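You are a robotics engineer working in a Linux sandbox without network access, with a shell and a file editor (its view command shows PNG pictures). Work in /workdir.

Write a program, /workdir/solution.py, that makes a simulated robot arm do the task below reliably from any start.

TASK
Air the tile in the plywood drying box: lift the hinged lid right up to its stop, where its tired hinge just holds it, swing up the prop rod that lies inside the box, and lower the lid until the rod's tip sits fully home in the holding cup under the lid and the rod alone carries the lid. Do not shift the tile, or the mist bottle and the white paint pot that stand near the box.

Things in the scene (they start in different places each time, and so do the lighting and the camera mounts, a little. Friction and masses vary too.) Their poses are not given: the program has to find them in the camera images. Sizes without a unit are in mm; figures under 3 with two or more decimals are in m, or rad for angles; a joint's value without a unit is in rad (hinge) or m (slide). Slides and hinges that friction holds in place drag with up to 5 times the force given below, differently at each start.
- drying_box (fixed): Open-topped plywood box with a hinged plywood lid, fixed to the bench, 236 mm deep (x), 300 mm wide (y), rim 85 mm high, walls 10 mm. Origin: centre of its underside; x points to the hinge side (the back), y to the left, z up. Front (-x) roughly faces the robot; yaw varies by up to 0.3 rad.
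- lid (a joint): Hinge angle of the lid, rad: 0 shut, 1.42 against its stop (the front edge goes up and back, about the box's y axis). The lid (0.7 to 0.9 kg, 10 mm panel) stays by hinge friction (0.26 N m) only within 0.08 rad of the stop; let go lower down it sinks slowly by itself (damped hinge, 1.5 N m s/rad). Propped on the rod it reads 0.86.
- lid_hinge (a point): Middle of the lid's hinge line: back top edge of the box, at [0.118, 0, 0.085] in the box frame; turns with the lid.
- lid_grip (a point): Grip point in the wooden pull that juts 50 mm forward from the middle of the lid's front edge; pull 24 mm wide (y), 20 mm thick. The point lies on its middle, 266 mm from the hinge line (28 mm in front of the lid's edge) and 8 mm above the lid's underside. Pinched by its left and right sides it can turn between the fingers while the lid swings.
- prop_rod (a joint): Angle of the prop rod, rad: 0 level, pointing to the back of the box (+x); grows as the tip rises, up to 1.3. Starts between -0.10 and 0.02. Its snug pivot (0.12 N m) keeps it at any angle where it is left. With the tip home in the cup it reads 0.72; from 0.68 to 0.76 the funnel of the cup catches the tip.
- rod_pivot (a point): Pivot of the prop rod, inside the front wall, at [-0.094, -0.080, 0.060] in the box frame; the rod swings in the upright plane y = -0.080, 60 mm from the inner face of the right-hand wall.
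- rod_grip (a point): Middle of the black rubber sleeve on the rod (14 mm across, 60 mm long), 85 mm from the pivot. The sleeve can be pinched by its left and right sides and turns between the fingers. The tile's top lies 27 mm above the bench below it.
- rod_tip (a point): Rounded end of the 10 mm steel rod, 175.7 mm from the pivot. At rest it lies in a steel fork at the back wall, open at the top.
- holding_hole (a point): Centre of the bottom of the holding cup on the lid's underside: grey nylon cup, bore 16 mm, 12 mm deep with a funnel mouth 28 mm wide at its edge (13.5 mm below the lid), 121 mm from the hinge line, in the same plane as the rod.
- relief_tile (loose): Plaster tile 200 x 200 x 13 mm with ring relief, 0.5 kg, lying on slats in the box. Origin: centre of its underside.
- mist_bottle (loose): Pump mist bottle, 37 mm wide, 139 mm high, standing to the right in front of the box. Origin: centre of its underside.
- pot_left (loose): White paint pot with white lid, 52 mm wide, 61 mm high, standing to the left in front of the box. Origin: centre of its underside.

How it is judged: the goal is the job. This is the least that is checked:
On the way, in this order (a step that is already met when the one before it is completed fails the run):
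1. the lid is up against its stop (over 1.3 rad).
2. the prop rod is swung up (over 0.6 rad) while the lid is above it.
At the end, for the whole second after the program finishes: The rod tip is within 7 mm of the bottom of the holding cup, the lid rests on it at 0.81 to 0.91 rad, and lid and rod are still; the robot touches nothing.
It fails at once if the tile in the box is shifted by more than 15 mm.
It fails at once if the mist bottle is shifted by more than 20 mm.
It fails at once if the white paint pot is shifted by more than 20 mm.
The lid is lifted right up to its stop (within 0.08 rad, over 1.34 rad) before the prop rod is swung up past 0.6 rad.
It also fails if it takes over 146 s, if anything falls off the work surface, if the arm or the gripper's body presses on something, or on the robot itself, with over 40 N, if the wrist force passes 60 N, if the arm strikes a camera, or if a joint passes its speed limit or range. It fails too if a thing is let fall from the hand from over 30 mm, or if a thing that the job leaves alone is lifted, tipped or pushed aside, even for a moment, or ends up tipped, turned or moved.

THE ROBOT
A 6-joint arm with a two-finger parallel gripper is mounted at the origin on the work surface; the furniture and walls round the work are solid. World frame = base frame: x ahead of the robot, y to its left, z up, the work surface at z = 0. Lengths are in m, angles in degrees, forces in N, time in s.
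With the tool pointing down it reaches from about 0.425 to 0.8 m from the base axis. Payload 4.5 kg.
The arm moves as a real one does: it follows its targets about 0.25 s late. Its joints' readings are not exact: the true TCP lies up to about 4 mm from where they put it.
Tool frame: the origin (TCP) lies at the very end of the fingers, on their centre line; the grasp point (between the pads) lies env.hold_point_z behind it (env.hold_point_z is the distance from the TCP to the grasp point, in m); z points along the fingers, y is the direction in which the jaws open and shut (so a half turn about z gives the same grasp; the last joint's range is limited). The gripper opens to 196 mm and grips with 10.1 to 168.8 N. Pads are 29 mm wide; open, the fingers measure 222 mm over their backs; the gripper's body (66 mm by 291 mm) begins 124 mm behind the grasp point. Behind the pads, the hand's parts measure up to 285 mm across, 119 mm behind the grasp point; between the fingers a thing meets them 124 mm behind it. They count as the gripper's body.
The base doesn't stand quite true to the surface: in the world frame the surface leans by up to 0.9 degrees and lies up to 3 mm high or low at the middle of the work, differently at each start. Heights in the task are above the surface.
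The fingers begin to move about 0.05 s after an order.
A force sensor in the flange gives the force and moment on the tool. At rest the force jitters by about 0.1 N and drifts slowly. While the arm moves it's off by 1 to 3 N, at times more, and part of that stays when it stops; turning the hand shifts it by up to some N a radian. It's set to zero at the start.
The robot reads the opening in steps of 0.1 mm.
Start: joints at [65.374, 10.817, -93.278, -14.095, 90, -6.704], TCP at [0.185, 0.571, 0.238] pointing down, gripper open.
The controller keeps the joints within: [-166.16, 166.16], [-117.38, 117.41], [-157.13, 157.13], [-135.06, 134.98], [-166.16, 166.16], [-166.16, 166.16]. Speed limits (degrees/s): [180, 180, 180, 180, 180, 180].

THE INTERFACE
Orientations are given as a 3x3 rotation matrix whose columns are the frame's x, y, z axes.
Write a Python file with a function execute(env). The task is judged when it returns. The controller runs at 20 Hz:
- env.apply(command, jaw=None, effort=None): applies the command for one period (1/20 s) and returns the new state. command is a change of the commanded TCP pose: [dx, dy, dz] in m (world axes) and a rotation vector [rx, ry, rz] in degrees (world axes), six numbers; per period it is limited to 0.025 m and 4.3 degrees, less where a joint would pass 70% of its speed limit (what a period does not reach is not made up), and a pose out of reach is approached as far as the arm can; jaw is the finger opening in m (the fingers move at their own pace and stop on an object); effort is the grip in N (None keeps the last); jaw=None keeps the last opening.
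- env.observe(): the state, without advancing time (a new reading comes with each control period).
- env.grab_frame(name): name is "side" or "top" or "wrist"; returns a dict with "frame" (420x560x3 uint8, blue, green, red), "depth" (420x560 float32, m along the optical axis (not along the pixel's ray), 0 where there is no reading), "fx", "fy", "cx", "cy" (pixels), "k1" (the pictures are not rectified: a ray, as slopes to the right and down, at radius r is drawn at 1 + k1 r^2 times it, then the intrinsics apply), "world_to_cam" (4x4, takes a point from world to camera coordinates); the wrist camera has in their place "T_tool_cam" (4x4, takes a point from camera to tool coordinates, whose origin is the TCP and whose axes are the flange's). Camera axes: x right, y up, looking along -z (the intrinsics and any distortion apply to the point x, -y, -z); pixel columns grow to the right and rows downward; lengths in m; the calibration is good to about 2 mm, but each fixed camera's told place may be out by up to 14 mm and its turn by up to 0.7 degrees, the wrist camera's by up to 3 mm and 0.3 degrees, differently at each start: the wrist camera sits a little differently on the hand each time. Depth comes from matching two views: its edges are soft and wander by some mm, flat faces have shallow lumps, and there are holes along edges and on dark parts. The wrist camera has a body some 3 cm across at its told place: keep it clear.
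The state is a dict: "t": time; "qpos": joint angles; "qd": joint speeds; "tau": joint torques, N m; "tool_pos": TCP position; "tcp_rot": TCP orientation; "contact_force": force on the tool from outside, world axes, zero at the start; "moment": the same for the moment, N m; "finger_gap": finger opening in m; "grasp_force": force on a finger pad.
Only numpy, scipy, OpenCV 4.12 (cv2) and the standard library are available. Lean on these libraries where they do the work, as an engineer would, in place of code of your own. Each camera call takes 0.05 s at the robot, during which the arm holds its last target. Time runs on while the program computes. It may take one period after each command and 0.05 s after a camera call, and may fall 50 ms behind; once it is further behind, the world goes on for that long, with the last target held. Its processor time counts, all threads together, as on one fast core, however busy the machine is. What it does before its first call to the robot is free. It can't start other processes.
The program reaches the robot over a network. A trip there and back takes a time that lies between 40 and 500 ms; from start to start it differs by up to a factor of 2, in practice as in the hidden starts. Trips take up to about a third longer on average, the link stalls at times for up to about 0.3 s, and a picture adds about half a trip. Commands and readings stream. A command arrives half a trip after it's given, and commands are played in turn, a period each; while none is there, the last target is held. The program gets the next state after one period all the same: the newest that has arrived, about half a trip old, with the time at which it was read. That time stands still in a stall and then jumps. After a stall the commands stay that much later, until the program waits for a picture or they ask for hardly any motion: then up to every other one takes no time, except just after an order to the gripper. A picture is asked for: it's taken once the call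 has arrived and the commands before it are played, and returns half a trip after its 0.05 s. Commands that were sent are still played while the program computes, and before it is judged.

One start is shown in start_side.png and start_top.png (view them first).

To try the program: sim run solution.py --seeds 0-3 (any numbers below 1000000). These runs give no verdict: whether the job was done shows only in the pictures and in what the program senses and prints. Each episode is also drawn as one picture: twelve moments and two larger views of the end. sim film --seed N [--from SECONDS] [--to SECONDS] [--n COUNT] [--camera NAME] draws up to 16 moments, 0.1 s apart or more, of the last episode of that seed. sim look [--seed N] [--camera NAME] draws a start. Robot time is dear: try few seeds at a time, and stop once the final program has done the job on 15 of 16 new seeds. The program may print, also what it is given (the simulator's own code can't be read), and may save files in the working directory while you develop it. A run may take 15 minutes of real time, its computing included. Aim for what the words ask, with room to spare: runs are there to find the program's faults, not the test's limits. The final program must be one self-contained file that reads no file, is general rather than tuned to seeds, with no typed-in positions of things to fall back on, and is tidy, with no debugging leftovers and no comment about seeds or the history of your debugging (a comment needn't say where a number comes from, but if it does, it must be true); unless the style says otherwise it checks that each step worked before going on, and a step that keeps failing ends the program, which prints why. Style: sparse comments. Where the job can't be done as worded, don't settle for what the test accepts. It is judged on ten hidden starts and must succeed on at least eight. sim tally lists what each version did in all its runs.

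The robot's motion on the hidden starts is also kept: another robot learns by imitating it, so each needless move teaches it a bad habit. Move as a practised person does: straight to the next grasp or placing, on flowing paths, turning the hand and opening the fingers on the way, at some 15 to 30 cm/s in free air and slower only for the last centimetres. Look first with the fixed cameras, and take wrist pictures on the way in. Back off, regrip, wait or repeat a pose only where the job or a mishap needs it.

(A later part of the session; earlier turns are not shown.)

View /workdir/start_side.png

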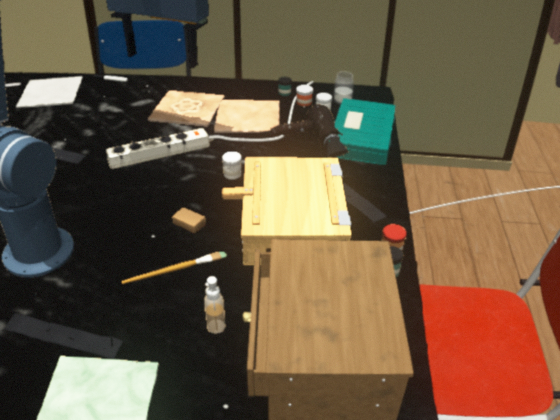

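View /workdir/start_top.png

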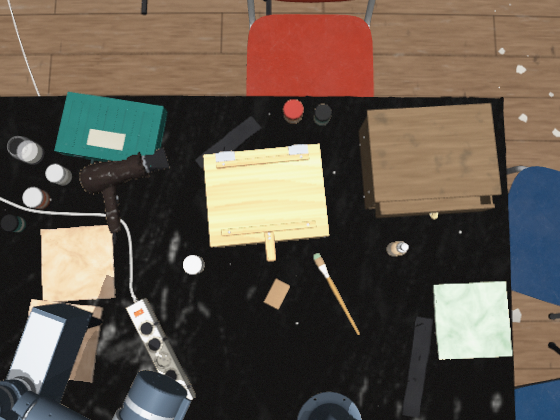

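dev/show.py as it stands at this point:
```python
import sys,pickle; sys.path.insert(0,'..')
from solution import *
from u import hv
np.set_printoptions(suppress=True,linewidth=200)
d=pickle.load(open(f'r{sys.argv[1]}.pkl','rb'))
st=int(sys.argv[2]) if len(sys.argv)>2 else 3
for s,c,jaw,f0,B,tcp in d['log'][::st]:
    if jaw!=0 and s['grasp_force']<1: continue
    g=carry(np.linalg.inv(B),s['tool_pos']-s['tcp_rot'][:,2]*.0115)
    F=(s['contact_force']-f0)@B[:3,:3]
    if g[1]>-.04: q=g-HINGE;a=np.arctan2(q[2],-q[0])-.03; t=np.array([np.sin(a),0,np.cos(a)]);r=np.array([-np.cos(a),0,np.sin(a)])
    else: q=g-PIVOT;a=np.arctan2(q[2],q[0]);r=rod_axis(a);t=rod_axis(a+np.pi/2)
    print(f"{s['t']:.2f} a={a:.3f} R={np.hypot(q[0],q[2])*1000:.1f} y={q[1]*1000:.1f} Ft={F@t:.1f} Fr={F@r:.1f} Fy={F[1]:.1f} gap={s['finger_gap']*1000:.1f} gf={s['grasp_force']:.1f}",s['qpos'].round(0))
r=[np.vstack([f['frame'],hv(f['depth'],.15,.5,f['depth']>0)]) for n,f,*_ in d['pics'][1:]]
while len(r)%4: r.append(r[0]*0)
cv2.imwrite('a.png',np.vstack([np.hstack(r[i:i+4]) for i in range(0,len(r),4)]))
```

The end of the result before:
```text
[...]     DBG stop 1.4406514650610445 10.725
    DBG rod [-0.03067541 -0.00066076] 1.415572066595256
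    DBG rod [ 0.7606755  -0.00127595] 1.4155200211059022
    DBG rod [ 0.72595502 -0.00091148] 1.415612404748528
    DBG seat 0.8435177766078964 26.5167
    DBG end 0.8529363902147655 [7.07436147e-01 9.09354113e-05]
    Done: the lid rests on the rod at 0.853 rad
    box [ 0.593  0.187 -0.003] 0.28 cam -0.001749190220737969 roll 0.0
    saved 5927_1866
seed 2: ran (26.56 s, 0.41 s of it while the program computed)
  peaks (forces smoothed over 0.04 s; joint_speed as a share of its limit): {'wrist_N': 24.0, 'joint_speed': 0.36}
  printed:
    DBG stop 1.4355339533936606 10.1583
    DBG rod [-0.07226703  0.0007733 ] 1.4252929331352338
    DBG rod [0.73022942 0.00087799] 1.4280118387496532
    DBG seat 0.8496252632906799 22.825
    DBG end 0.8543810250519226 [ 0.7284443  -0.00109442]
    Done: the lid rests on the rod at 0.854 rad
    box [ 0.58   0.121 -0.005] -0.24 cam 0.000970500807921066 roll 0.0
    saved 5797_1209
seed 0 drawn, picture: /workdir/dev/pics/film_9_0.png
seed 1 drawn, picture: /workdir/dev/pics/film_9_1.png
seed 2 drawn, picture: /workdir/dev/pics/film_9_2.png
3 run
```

```bash
cd /workdir/dev; python3 show.py 5927_1866 3 | cut -c1-80; python3 show.py 5994_1196 3 | cut -c1-80
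```

View /workdir/dev/a.png

View /workdir/dev/pics/film_9_2.png

```text
5.88 a=0.037 R=266.7 y=1.6 Ft=0.2 Fr=0.3 Fy=-0.2 gap=60.0 gf=0.0 [   9.    6. -1
6.03 a=0.005 R=266.2 y=0.6 Ft=0.0 Fr=-0.2 Fy=-0.7 gap=60.0 gf=0.0 [   9.    7. -
6.17 a=-0.011 R=266.1 y=0.3 Ft=0.4 Fr=0.7 Fy=-0.1 gap=60.0 gf=0.0 [   9.    7. -
6.33 a=-0.016 R=266.0 y=0.2 Ft=0.3 Fr=0.5 Fy=0.2 gap=41.2 gf=0.0 [   9.    8. -1
6.47 a=-0.017 R=266.0 y=-0.4 Ft=6.4 Fr=4.3 Fy=-0.6 gap=23.9 gf=35.0 [   9.    8.
6.62 a=-0.017 R=266.0 y=-0.4 Ft=7.7 Fr=5.3 Fy=-0.2 gap=23.9 gf=35.0 [   9.    8.
6.77 a=-0.017 R=266.0 y=-0.4 Ft=8.0 Fr=5.6 Fy=-0.6 gap=23.9 gf=35.0 [   9.    8.
6.92 a=-0.017 R=266.0 y=-0.4 Ft=9.8 Fr=7.0 Fy=-0.3 gap=23.9 gf=35.0 [   9.    8.
7.08 a=-0.015 R=266.0 y=-0.4 Ft=-6.8 Fr=-9.9 Fy=-2.0 gap=23.9 gf=35.0 [   9.    
7.22 a=0.008 R=266.2 y=-0.4 Ft=-10.7 Fr=-11.3 Fy=-2.7 gap=23.9 gf=35.0 [   9.   
7.37 a=0.057 R=266.4 y=-0.3 Ft=-9.5 Fr=-7.3 Fy=-2.1 gap=23.9 gf=35.0 [   9.    5
7.53 a=0.134 R=266.4 y=-0.3 Ft=-11.0 Fr=-3.1 Fy=-1.5 gap=23.9 gf=35.0 [   9.    
7.67 a=0.217 R=266.2 y=-0.3 Ft=-10.4 Fr=-1.6 Fy=-1.0 gap=23.9 gf=35.0 [   9.    
7.83 a=0.303 R=265.8 y=-0.3 Ft=-9.2 Fr=0.9 Fy=3.2 gap=23.9 gf=35.0 [   9.   -1. 
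7.97 a=0.386 R=265.3 y=-0.2 Ft=-9.6 Fr=-0.8 Fy=1.6 gap=23.9 gf=35.0 [   9.   -1.
8.13 a=0.488 R=264.9 y=-0.2 Ft=-9.7 Fr=-5.5 Fy=1.9 gap=23.9 gf=35.0 [   9.   -1.
8.28 a=0.579 R=264.8 y=-0.2 Ft=-9.9 Fr=-2.6 Fy=2.4 gap=23.9 gf=35.0 [  10.   -1.
8.43 a=0.663 R=264.5 y=-0.3 Ft=-10.2 Fr=-2.1 Fy=1.5 gap=23.9 gf=35.0 [  10.    0
8.57 a=0.753 R=264.2 y=-0.4 Ft=-10.2 Fr=-2.8 Fy=1.7 gap=23.9 gf=35.0 [  10.    2
8.73 a=0.848 R=263.9 y=-0.4 Ft=-9.6 Fr=-2.2 Fy=1.0 gap=23.9 gf=35.0 [ 10.   4. -
8.88 a=0.934 R=263.8 y=-0.5 Ft=-10.0 Fr=-0.4 Fy=1.0 gap=23.9 gf=35.0 [ 10.   6. 
9.03 a=1.024 R=263.7 y=-0.6 Ft=-10.1 Fr=-0.8 Fy=0.2 gap=23.9 gf=35.0 [ 10.   8. 
9.18 a=1.112 R=263.7 y=-0.7 Ft=-8.6 Fr=0.1 Fy=1.3 gap=23.9 gf=35.0 [ 10.  11. -8
9.32 a=1.200 R=263.9 y=-0.8 Ft=-8.5 Fr=1.4 Fy=1.0 gap=23.9 gf=35.0 [ 11.  14. -7
9.47 a=1.274 R=264.2 y=-0.9 Ft=-7.5 Fr=0.5 Fy=0.4 gap=23.9 gf=35.0 [ 11.  17. -7
9.63 a=1.329 R=264.4 y=-1.0 Ft=-7.1 Fr=0.7 Fy=0.2 gap=23.9 gf=35.0 [ 11.  19. -7
9.77 a=1.361 R=264.6 y=-1.1 Ft=-6.2 Fr=1.3 Fy=0.1 gap=23.9 gf=35.0 [ 11.  20. -7
9.93 a=1.387 R=264.7 y=-1.0 Ft=-4.9 Fr=-2.7 Fy=-0.7 gap=24.0 gf=11.0 [ 11.  21. 
10.07 a=1.402 R=264.9 y=-1.1 Ft=-3.6 Fr=-5.7 Fy=-3.5 gap=24.0 gf=11.0 [ 11.  21.
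10.22 a=1.415 R=265.0 y=-1.1 Ft=-3.8 Fr=-8.2 Fy=-5.8 gap=24.0 gf=11.0 [ 11.  22.
10.38 a=1.424 R=265.1 y=-1.1 Ft=-3.7 Fr=-7.6 Fy=-5.6 gap=24.0 gf=11.0 [ 11.  22.
10.53 a=1.433 R=265.3 y=-1.1 Ft=-4.0 Fr=-7.2 Fy=-5.2 gap=24.0 gf=11.0 [ 11.  23.
10.67 a=1.440 R=265.3 y=-1.1 Ft=-4.1 Fr=-6.5 Fy=-5.2 gap=24.0 gf=11.0 [ 11.  23.
10.82 a=1.444 R=265.3 y=-1.1 Ft=-20.8 Fr=0.6 Fy=-4.5 gap=24.0 gf=11.0 [ 11.  23.
10.97 a=1.450 R=265.3 y=-1.2 Ft=-20.5 Fr=0.8 Fy=-5.0 gap=24.0 gf=11.0 [ 11.  23.
11.12 a=1.455 R=265.3 y=-1.1 Ft=-20.6 Fr=-0.3 Fy=-4.8 gap=24.0 gf=11.0 [ 11.  24
15.82 a=0.218 R=82.7 y=-0.8 Ft=-0.4 Fr=-0.3 Fy=-0.1 gap=42.0 gf=0.0 [   2.   27.
15.97 a=0.105 R=83.2 y=-0.5 Ft=1.5 Fr=-0.3 Fy=-0.7 gap=42.0 gf=0.0 [   2.   28. 
16.12 a=0.033 R=83.9 y=-0.5 Ft=0.3 Fr=-0.2 Fy=-0.9 gap=42.0 gf=0.0 [   2.   29. 
16.27 a=0.008 R=84.3 y=-0.5 Ft=1.0 Fr=-0.3 Fy=0.2 gap=34.5 gf=0.0 [   2.   30. -
16.42 a=0.001 R=84.4 y=-1.2 Ft=3.2 Fr=-1.8 Fy=-2.8 gap=13.7 gf=18.9 [   2.   30.
16.57 a=0.000 R=84.5 y=-1.2 Ft=6.1 Fr=-5.5 Fy=-2.1 gap=13.7 gf=20.0 [   2.   30.
16.72 a=-0.001 R=84.4 y=-1.2 Ft=6.6 Fr=-5.6 Fy=-2.0 gap=13.7 gf=20.0 [   2.   30
16.87 a=-0.001 R=84.5 y=-1.2 Ft=6.7 Fr=-5.7 Fy=-2.4 gap=13.7 gf=20.0 [   2.   30
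17.02 a=-0.001 R=84.5 y=-1.2 Ft=6.7 Fr=-5.7 Fy=-2.2 gap=13.7 gf=20.0 [   2.   30
17.17 a=0.030 R=84.3 y=-1.1 Ft=-9.7 Fr=12.0 Fy=-5.6 gap=13.7 gf=20.0 [   2.   29
17.32 a=0.132 R=84.2 y=-1.1 Ft=-11.0 Fr=9.4 Fy=-8.5 gap=13.7 gf=20.0 [   2.   28
17.47 a=0.262 R=84.2 y=-1.1 Ft=-9.7 Fr=7.0 Fy=-7.0 gap=13.7 gf=20.0 [   2.   26.
17.62 a=0.399 R=84.5 y=-1.0 Ft=-10.1 Fr=2.3 Fy=-4.7 gap=13.7 gf=20.0 [   2.   24
17.77 a=0.532 R=84.8 y=-0.9 Ft=-8.9 Fr=1.1 Fy=-4.7 gap=13.7 gf=20.0 [   2.   22.
17.92 a=0.640 R=85.1 y=-0.9 Ft=-9.7 Fr=0.6 Fy=-5.0 gap=13.7 gf=20.0 [   2.   20.
18.06 a=0.705 R=85.3 y=-0.8 Ft=-9.3 Fr=-0.2 Fy=-4.8 gap=13.7 gf=20.0 [   1.   19
18.92 a=0.744 R=85.4 y=-0.8 Ft=-8.8 Fr=-0.8 Fy=-5.7 gap=13.7 gf=20.0 [   1.   19
19.07 a=0.744 R=85.4 y=-0.8 Ft=-8.8 Fr=-0.6 Fy=-5.6 gap=13.7 gf=20.0 [   1.   19
19.22 a=0.744 R=85.4 y=-0.8 Ft=-8.9 Fr=-0.8 Fy=-5.9 gap=13.7 gf=20.0 [   1.   19
19.37 a=0.744 R=85.4 y=-0.8 Ft=-8.8 Fr=-0.8 Fy=-5.9 gap=13.7 gf=20.0 [   1.   19
19.52 a=0.736 R=85.4 y=-0.9 Ft=4.7 Fr=-1.1 Fy=-3.6 gap=13.7 gf=20.0 [   1.   19.
20.42 a=0.706 R=85.3 y=-0.9 Ft=8.9 Fr=-2.4 Fy=-2.0 gap=13.7 gf=20.0 [   1.   19.
20.57 a=0.706 R=85.3 y=-0.9 Ft=9.1 Fr=-2.7 Fy=-2.2 gap=13.7 gf=20.0 [   1.   19.
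20.72 a=0.707 R=85.3 y=-0.9 Ft=9.0 Fr=-2.7 Fy=-2.2 gap=13.7 gf=20.0 [   1.   19.
23.12 a=1.324 R=272.0 y=-0.4 Ft=-0.8 Fr=-1.0 Fy=-0.7 gap=42.0 gf=0.0 [ 11.  17. 
23.26 a=1.366 R=270.1 y=0.0 Ft=-0.3 Fr=0.2 Fy=-0.3 gap=42.0 gf=0.0 [ 11.  19. -7
23.42 a=1.397 R=268.2 y=0.1 Ft=0.2 Fr=0.1 Fy=-0.3 gap=42.0 gf=0.0 [ 11.  21. -68
23.57 a=1.410 R=267.0 y=0.1 Ft=-0.3 Fr=0.2 Fy=-0.1 gap=40.4 gf=0.0 [ 11.  21. -6
23.73 a=1.413 R=266.8 y=-1.1 Ft=-7.0 Fr=3.6 Fy=-4.5 gap=24.0 gf=11.0 [ 11.  22. 
23.87 a=1.413 R=266.8 y=-1.1 Ft=-10.4 Fr=5.5 Fy=-4.2 gap=24.0 gf=11.0 [ 11.  22.
24.02 a=1.413 R=266.8 y=-1.1 Ft=-11.1 Fr=5.6 Fy=-4.2 gap=24.0 gf=11.0 [ 11.  22.
24.17 a=1.413 R=266.8 y=-1.1 Ft=-11.4 Fr=5.6 Fy=-4.1 gap=24.0 gf=11.0 [ 11.  22.
24.31 a=1.413 R=266.8 y=-1.1 Ft=2.5 Fr=2.1 Fy=-5.1 gap=24.0 gf=11.0 [ 11.  22. -
24.47 a=1.391 R=266.8 y=-1.0 Ft=4.6 Fr=2.7 Fy=-7.1 gap=24.0 gf=11.0 [ 11.  21. -
24.61 a=1.340 R=266.7 y=-0.9 Ft=5.3 Fr=2.5 Fy=-6.0 gap=24.0 gf=11.0 [ 11.  19. -
24.77 a=1.259 R=266.7 y=-0.8 Ft=5.9 Fr=1.3 Fy=-6.9 gap=24.0 gf=11.0 [ 11.  16. -
24.91 a=1.179 R=266.7 y=-0.7 Ft=4.4 Fr=2.6 Fy=-5.7 gap=24.0 gf=11.0 [ 11.  13. -
25.06 a=1.093 R=266.6 y=-0.6 Ft=3.7 Fr=4.5 Fy=-5.0 gap=24.0 gf=11.0 [ 10.  10. -
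25.23 a=1.011 R=266.6 y=-0.5 Ft=2.7 Fr=5.2 Fy=-5.1 gap=24.0 gf=11.0 [ 10.   8. -
25.37 a=0.960 R=266.5 y=-0.4 Ft=1.9 Fr=4.7 Fy=-5.0 gap=24.0 gf=11.0 [ 10.   6. -
25.52 a=0.924 R=266.5 y=-0.5 Ft=3.8 Fr=2.2 Fy=-4.2 gap=24.0 gf=11.0 [ 10.   5. -
25.67 a=0.898 R=266.5 y=-0.4 Ft=2.3 Fr=5.6 Fy=-4.9 gap=24.0 gf=11.0 [ 10.   4. -
25.82 a=0.881 R=266.4 y=-0.4 Ft=1.4 Fr=5.8 Fy=-4.2 gap=24.0 gf=11.0 [ 10.   4. -
25.97 a=0.871 R=266.4 y=-0.4 Ft=2.8 Fr=4.8 Fy=-4.7 gap=24.0 gf=11.0 [ 10.   4. -
26.12 a=0.861 R=266.4 y=-0.3 Ft=1.0 Fr=5.3 Fy=-5.5 gap=24.0 gf=11.0 [ 10.   4. -
26.27 a=0.853 R=266.3 y=-0.3 Ft=1.5 Fr=5.3 Fy=-5.4 gap=24.0 gf=11.0 [ 10.   3. -
26.42 a=0.845 R=266.3 y=-0.3 Ft=3.2 Fr=2.2 Fy=-5.3 gap=24.0 gf=11.0 [ 10.   3. -
26.56 a=0.843 R=266.3 y=-0.3 Ft=10.0 Fr=-8.0 Fy=-6.1 gap=24.0 gf=11.0 [ 10.   3.
26.73 a=0.840 R=266.5 y=-0.3 Ft=17.0 Fr=-11.8 Fy=-6.2 gap=24.0 gf=11.0 [ 10.   3
26.87 a=0.838 R=266.8 y=-0.3 Ft=18.4 Fr=-8.4 Fy=-6.3 gap=24.0 gf=11.0 [ 10.   3.
5.99 a=0.048 R=265.7 y=-0.1 Ft=0.3 Fr=0.5 Fy=1.2 gap=60.0 gf=0.0 [  10.    6. -1
6.13 a=0.013 R=265.8 y=-0.2 Ft=-0.2 Fr=1.3 Fy=-0.6 gap=60.0 gf=0.0 [  10.    7. 
6.28 a=-0.008 R=266.0 y=-0.0 Ft=-0.3 Fr=1.5 Fy=-0.2 gap=60.0 gf=0.0 [  10.    8.
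6.44 a=-0.015 R=266.0 y=0.1 Ft=0.3 Fr=1.0 Fy=0.1 gap=46.3 gf=0.0 [  10.    8. -1
6.59 a=-0.017 R=266.0 y=-0.3 Ft=17.0 Fr=12.8 Fy=-7.4 gap=23.9 gf=35.0 [  10.    
6.74 a=-0.017 R=266.0 y=-0.3 Ft=19.1 Fr=14.0 Fy=-7.9 gap=23.9 gf=35.0 [  10.    
6.88 a=-0.017 R=266.0 y=-0.3 Ft=19.4 Fr=14.4 Fy=-8.2 gap=23.9 gf=35.0 [  10.    
7.04 a=-0.017 R=266.0 y=-0.3 Ft=19.7 Fr=14.4 Fy=-8.0 gap=23.9 gf=35.0 [  10.    
7.19 a=-0.014 R=266.1 y=-0.3 Ft=-8.8 Fr=-9.9 Fy=3.1 gap=23.9 gf=35.0 [  10.    8
7.34 a=0.014 R=266.2 y=-0.3 Ft=-11.5 Fr=-11.3 Fy=2.1 gap=23.9 gf=35.0 [  10.    
7.48 a=0.068 R=266.5 y=-0.3 Ft=-12.0 Fr=-7.3 Fy=2.2 gap=23.9 gf=35.0 [  10.    5
7.63 a=0.143 R=266.6 y=-0.2 Ft=-12.4 Fr=-4.2 Fy=-0.5 gap=23.9 gf=35.0 [  10.    
7.79 a=0.230 R=266.4 y=-0.2 Ft=-11.6 Fr=-2.3 Fy=-1.0 gap=23.9 gf=35.0 [  10.    
7.94 a=0.316 R=266.1 y=-0.2 Ft=-11.3 Fr=0.3 Fy=-2.7 gap=23.9 gf=35.0 [  10.   -0
8.07 a=0.394 R=265.7 y=-0.1 Ft=-12.2 Fr=0.4 Fy=-2.2 gap=23.9 gf=35.0 [  10.   -1
8.24 a=0.492 R=265.2 y=-0.1 Ft=-12.0 Fr=-1.4 Fy=-3.5 gap=23.9 gf=35.0 [   9.   -
8.38 a=0.581 R=265.0 y=-0.2 Ft=-11.0 Fr=-1.8 Fy=-4.2 gap=23.9 gf=35.0 [   9.   -
8.54 a=0.675 R=264.6 y=-0.2 Ft=-11.5 Fr=-0.2 Fy=-5.0 gap=23.9 gf=35.0 [   8.   -
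8.68 a=0.755 R=264.3 y=-0.2 Ft=-11.1 Fr=0.1 Fy=-7.1 gap=23.9 gf=35.0 [   7.    1
8.83 a=0.850 R=264.0 y=-0.2 Ft=-11.8 Fr=1.9 Fy=-7.4 gap=23.9 gf=35.0 [  7.   2. 
8.99 a=0.946 R=263.8 y=-0.3 Ft=-10.1 Fr=4.3 Fy=-9.2 gap=23.9 gf=35.0 [  6.   4. 
9.14 a=1.038 R=263.7 y=-0.4 Ft=-9.5 Fr=4.0 Fy=-8.7 gap=23.9 gf=35.0 [  5.   7. -
9.28 a=1.125 R=263.8 y=-0.5 Ft=-9.8 Fr=4.4 Fy=-9.9 gap=23.9 gf=35.0 [  5.   9. -
9.44 a=1.217 R=264.1 y=-0.5 Ft=-9.4 Fr=6.3 Fy=-9.0 gap=23.9 gf=35.0 [  4.  12. -
9.59 a=1.287 R=264.4 y=-0.6 Ft=-6.9 Fr=4.7 Fy=-9.2 gap=23.9 gf=35.0 [  4.  14. -
9.74 a=1.336 R=264.7 y=-0.7 Ft=-7.7 Fr=3.9 Fy=-8.9 gap=23.9 gf=35.0 [  3.  15. -
9.89 a=1.369 R=264.9 y=-0.8 Ft=-7.9 Fr=4.2 Fy=-9.5 gap=23.9 gf=35.0 [  3.  16. -
10.03 a=1.390 R=265.0 y=-0.7 Ft=-6.4 Fr=1.4 Fy=-7.1 gap=24.0 gf=11.0 [  3.  17. 
10.18 a=1.405 R=265.2 y=-0.8 Ft=-5.4 Fr=2.1 Fy=-7.6 gap=24.0 gf=11.0 [  3.  18. 
10.34 a=1.416 R=265.2 y=-0.8 Ft=-5.4 Fr=2.4 Fy=-8.4 gap=24.0 gf=11.0 [  3.  18. 
10.49 a=1.425 R=265.2 y=-0.8 Ft=-5.4 Fr=2.4 Fy=-8.0 gap=24.0 gf=11.0 [  3.  18. 
10.64 a=1.434 R=265.3 y=-0.8 Ft=-4.9 Fr=2.8 Fy=-8.8 gap=24.0 gf=11.0 [  3.  19. 
10.79 a=1.442 R=265.4 y=-0.8 Ft=-5.9 Fr=3.4 Fy=-8.8 gap=24.0 gf=11.0 [  2.  19. 
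10.93 a=1.449 R=265.4 y=-0.9 Ft=-13.0 Fr=7.6 Fy=-9.8 gap=24.0 gf=11.0 [  2.  19.
11.09 a=1.451 R=265.3 y=-0.9 Ft=-21.2 Fr=9.8 Fy=-12.5 gap=24.0 gf=11.0 [  2.  19
11.23 a=1.454 R=265.2 y=-0.8 Ft=-21.7 Fr=9.3 Fy=-12.5 gap=24.0 gf=11.0 [  2.  19
15.79 a=0.113 R=83.0 y=-0.2 Ft=-0.1 Fr=-0.6 Fy=0.5 gap=42.0 gf=0.0 [  -1.   24. 
15.94 a=0.035 R=83.8 y=-0.3 Ft=-0.1 Fr=-0.9 Fy=0.7 gap=42.0 gf=0.0 [  -1.   25. 
16.08 a=0.007 R=84.3 y=-0.2 Ft=0.4 Fr=-0.6 Fy=-0.1 gap=38.4 gf=0.0 [  -1.   26. 
16.24 a=-0.002 R=84.6 y=-0.8 Ft=5.8 Fr=-5.1 Fy=-2.1 gap=13.7 gf=18.0 [  -1.   26
16.38 a=-0.004 R=84.5 y=-0.8 Ft=6.9 Fr=-7.1 Fy=-3.5 gap=13.7 gf=20.0 [  -1.   26
16.54 a=-0.005 R=84.5 y=-0.8 Ft=6.9 Fr=-7.2 Fy=-3.5 gap=13.7 gf=20.0 [  -1.   26
16.69 a=-0.005 R=84.5 y=-0.8 Ft=6.8 Fr=-7.4 Fy=-3.2 gap=13.7 gf=20.0 [  -1.   26
16.84 a=0.003 R=84.4 y=-0.8 Ft=-8.1 Fr=10.7 Fy=0.9 gap=13.7 gf=20.0 [  -1.   26.
16.99 a=0.080 R=84.3 y=-0.8 Ft=-10.3 Fr=10.4 Fy=0.5 gap=13.7 gf=20.0 [  -1.   25
17.14 a=0.201 R=84.3 y=-0.8 Ft=-9.8 Fr=7.0 Fy=3.0 gap=13.7 gf=20.0 [  -1.   23. 
17.29 a=0.336 R=84.3 y=-0.7 Ft=-10.1 Fr=3.3 Fy=1.7 gap=13.7 gf=20.0 [  -1.   20.
17.43 a=0.466 R=84.6 y=-0.7 Ft=-10.4 Fr=0.3 Fy=-0.3 gap=13.7 gf=20.0 [  -1.   18
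17.58 a=0.589 R=84.9 y=-0.6 Ft=-9.9 Fr=-1.0 Fy=0.6 gap=13.7 gf=20.0 [  -1.   16.
17.73 a=0.680 R=85.1 y=-0.6 Ft=-8.4 Fr=-2.3 Fy=0.7 gap=13.7 gf=20.0 [  -1.   15.
17.89 a=0.727 R=85.2 y=-0.6 Ft=-8.8 Fr=-2.8 Fy=1.3 gap=13.7 gf=20.0 [  -1.   14.
18.61 a=0.754 R=85.4 y=-0.5 Ft=-8.3 Fr=-8.6 Fy=-2.9 gap=13.7 gf=20.0 [  -1.   13
18.77 a=0.754 R=85.4 y=-0.5 Ft=-8.4 Fr=-9.8 Fy=-2.9 gap=13.7 gf=20.0 [  -1.   13
21.32 a=1.372 R=269.9 y=0.8 Ft=-1.8 Fr=-0.7 Fy=0.6 gap=42.0 gf=0.0 [  3.  16. -7
21.47 a=1.397 R=267.7 y=0.4 Ft=-1.1 Fr=-1.2 Fy=-0.6 gap=42.0 gf=0.0 [  3.  17. -
21.62 a=1.408 R=266.9 y=0.3 Ft=-0.9 Fr=-1.1 Fy=-0.1 gap=37.2 gf=0.0 [  3.  17. -
21.77 a=1.411 R=266.7 y=-0.8 Ft=-11.2 Fr=5.8 Fy=-5.7 gap=24.0 gf=11.0 [  3.  18.
21.92 a=1.410 R=266.7 y=-0.8 Ft=-13.6 Fr=7.1 Fy=-6.8 gap=24.0 gf=11.0 [  3.  18.
22.07 a=1.411 R=266.8 y=-0.8 Ft=-13.9 Fr=7.3 Fy=-7.0 gap=24.0 gf=11.0 [  3.  18.
22.21 a=1.411 R=266.7 y=-0.8 Ft=-13.8 Fr=6.9 Fy=-7.1 gap=24.0 gf=11.0 [  3.  18.
22.37 a=1.404 R=266.7 y=-0.9 Ft=4.0 Fr=2.2 Fy=0.9 gap=24.0 gf=11.0 [  3.  17. -7
22.50 a=1.369 R=266.8 y=-0.8 Ft=5.4 Fr=3.0 Fy=-1.2 gap=24.0 gf=11.0 [  3.  16. -
22.66 a=1.297 R=266.8 y=-0.7 Ft=5.0 Fr=3.5 Fy=-1.7 gap=24.0 gf=11.0 [  3.  14. -
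22.81 a=1.215 R=266.8 y=-0.6 Ft=4.4 Fr=3.9 Fy=-1.5 gap=24.0 gf=11.0 [  4.  11. -
22.97 a=1.125 R=266.8 y=-0.5 Ft=3.2 Fr=6.1 Fy=-3.4 gap=24.0 gf=11.0 [  5.   8. -
23.12 a=1.044 R=266.8 y=-0.4 Ft=2.7 Fr=7.6 Fy=-2.3 gap=24.0 gf=11.0 [  5.   6. -
23.26 a=0.984 R=266.7 y=-0.3 Ft=2.2 Fr=8.0 Fy=-2.8 gap=24.0 gf=11.0 [  6.   5. -
23.42 a=0.938 R=266.7 y=-0.3 Ft=1.9 Fr=7.3 Fy=-2.2 gap=24.0 gf=11.0 [  6.   4. -
23.56 a=0.909 R=266.6 y=-0.3 Ft=2.1 Fr=6.1 Fy=-2.3 gap=24.0 gf=11.0 [  6.   3. -
23.70 a=0.891 R=266.6 y=-0.3 Ft=0.8 Fr=7.8 Fy=-2.9 gap=24.0 gf=11.0 [  7.   3. -
23.87 a=0.877 R=266.6 y=-0.2 Ft=0.6 Fr=6.7 Fy=-2.5 gap=24.0 gf=11.0 [  7.   2. -
24.01 a=0.868 R=266.6 y=-0.3 Ft=0.5 Fr=6.6 Fy=-2.6 gap=24.0 gf=11.0 [  7.   2. -
24.17 a=0.859 R=266.6 y=-0.2 Ft=1.1 Fr=6.8 Fy=-2.4 gap=24.0 gf=11.0 [  7.   2. -
24.31 a=0.851 R=266.5 y=-0.3 Ft=1.2 Fr=6.8 Fy=-3.1 gap=24.0 gf=11.0 [  7.   2. -
24.47 a=0.843 R=266.6 y=-0.2 Ft=0.8 Fr=7.5 Fy=-3.0 gap=24.0 gf=11.0 [  7.   2. -
24.61 a=0.840 R=266.6 y=-0.2 Ft=7.8 Fr=-0.6 Fy=-0.5 gap=24.0 gf=11.0 [   7.    2
24.77 a=0.838 R=266.6 y=-0.2 Ft=12.7 Fr=-7.4 Fy=1.6 gap=24.0 gf=11.0 [   7.    1
24.90 a=0.837 R=266.7 y=-0.2 Ft=15.9 Fr=-9.6 Fy=2.5 gap=24.0 gf=11.0 [   7.    1
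```

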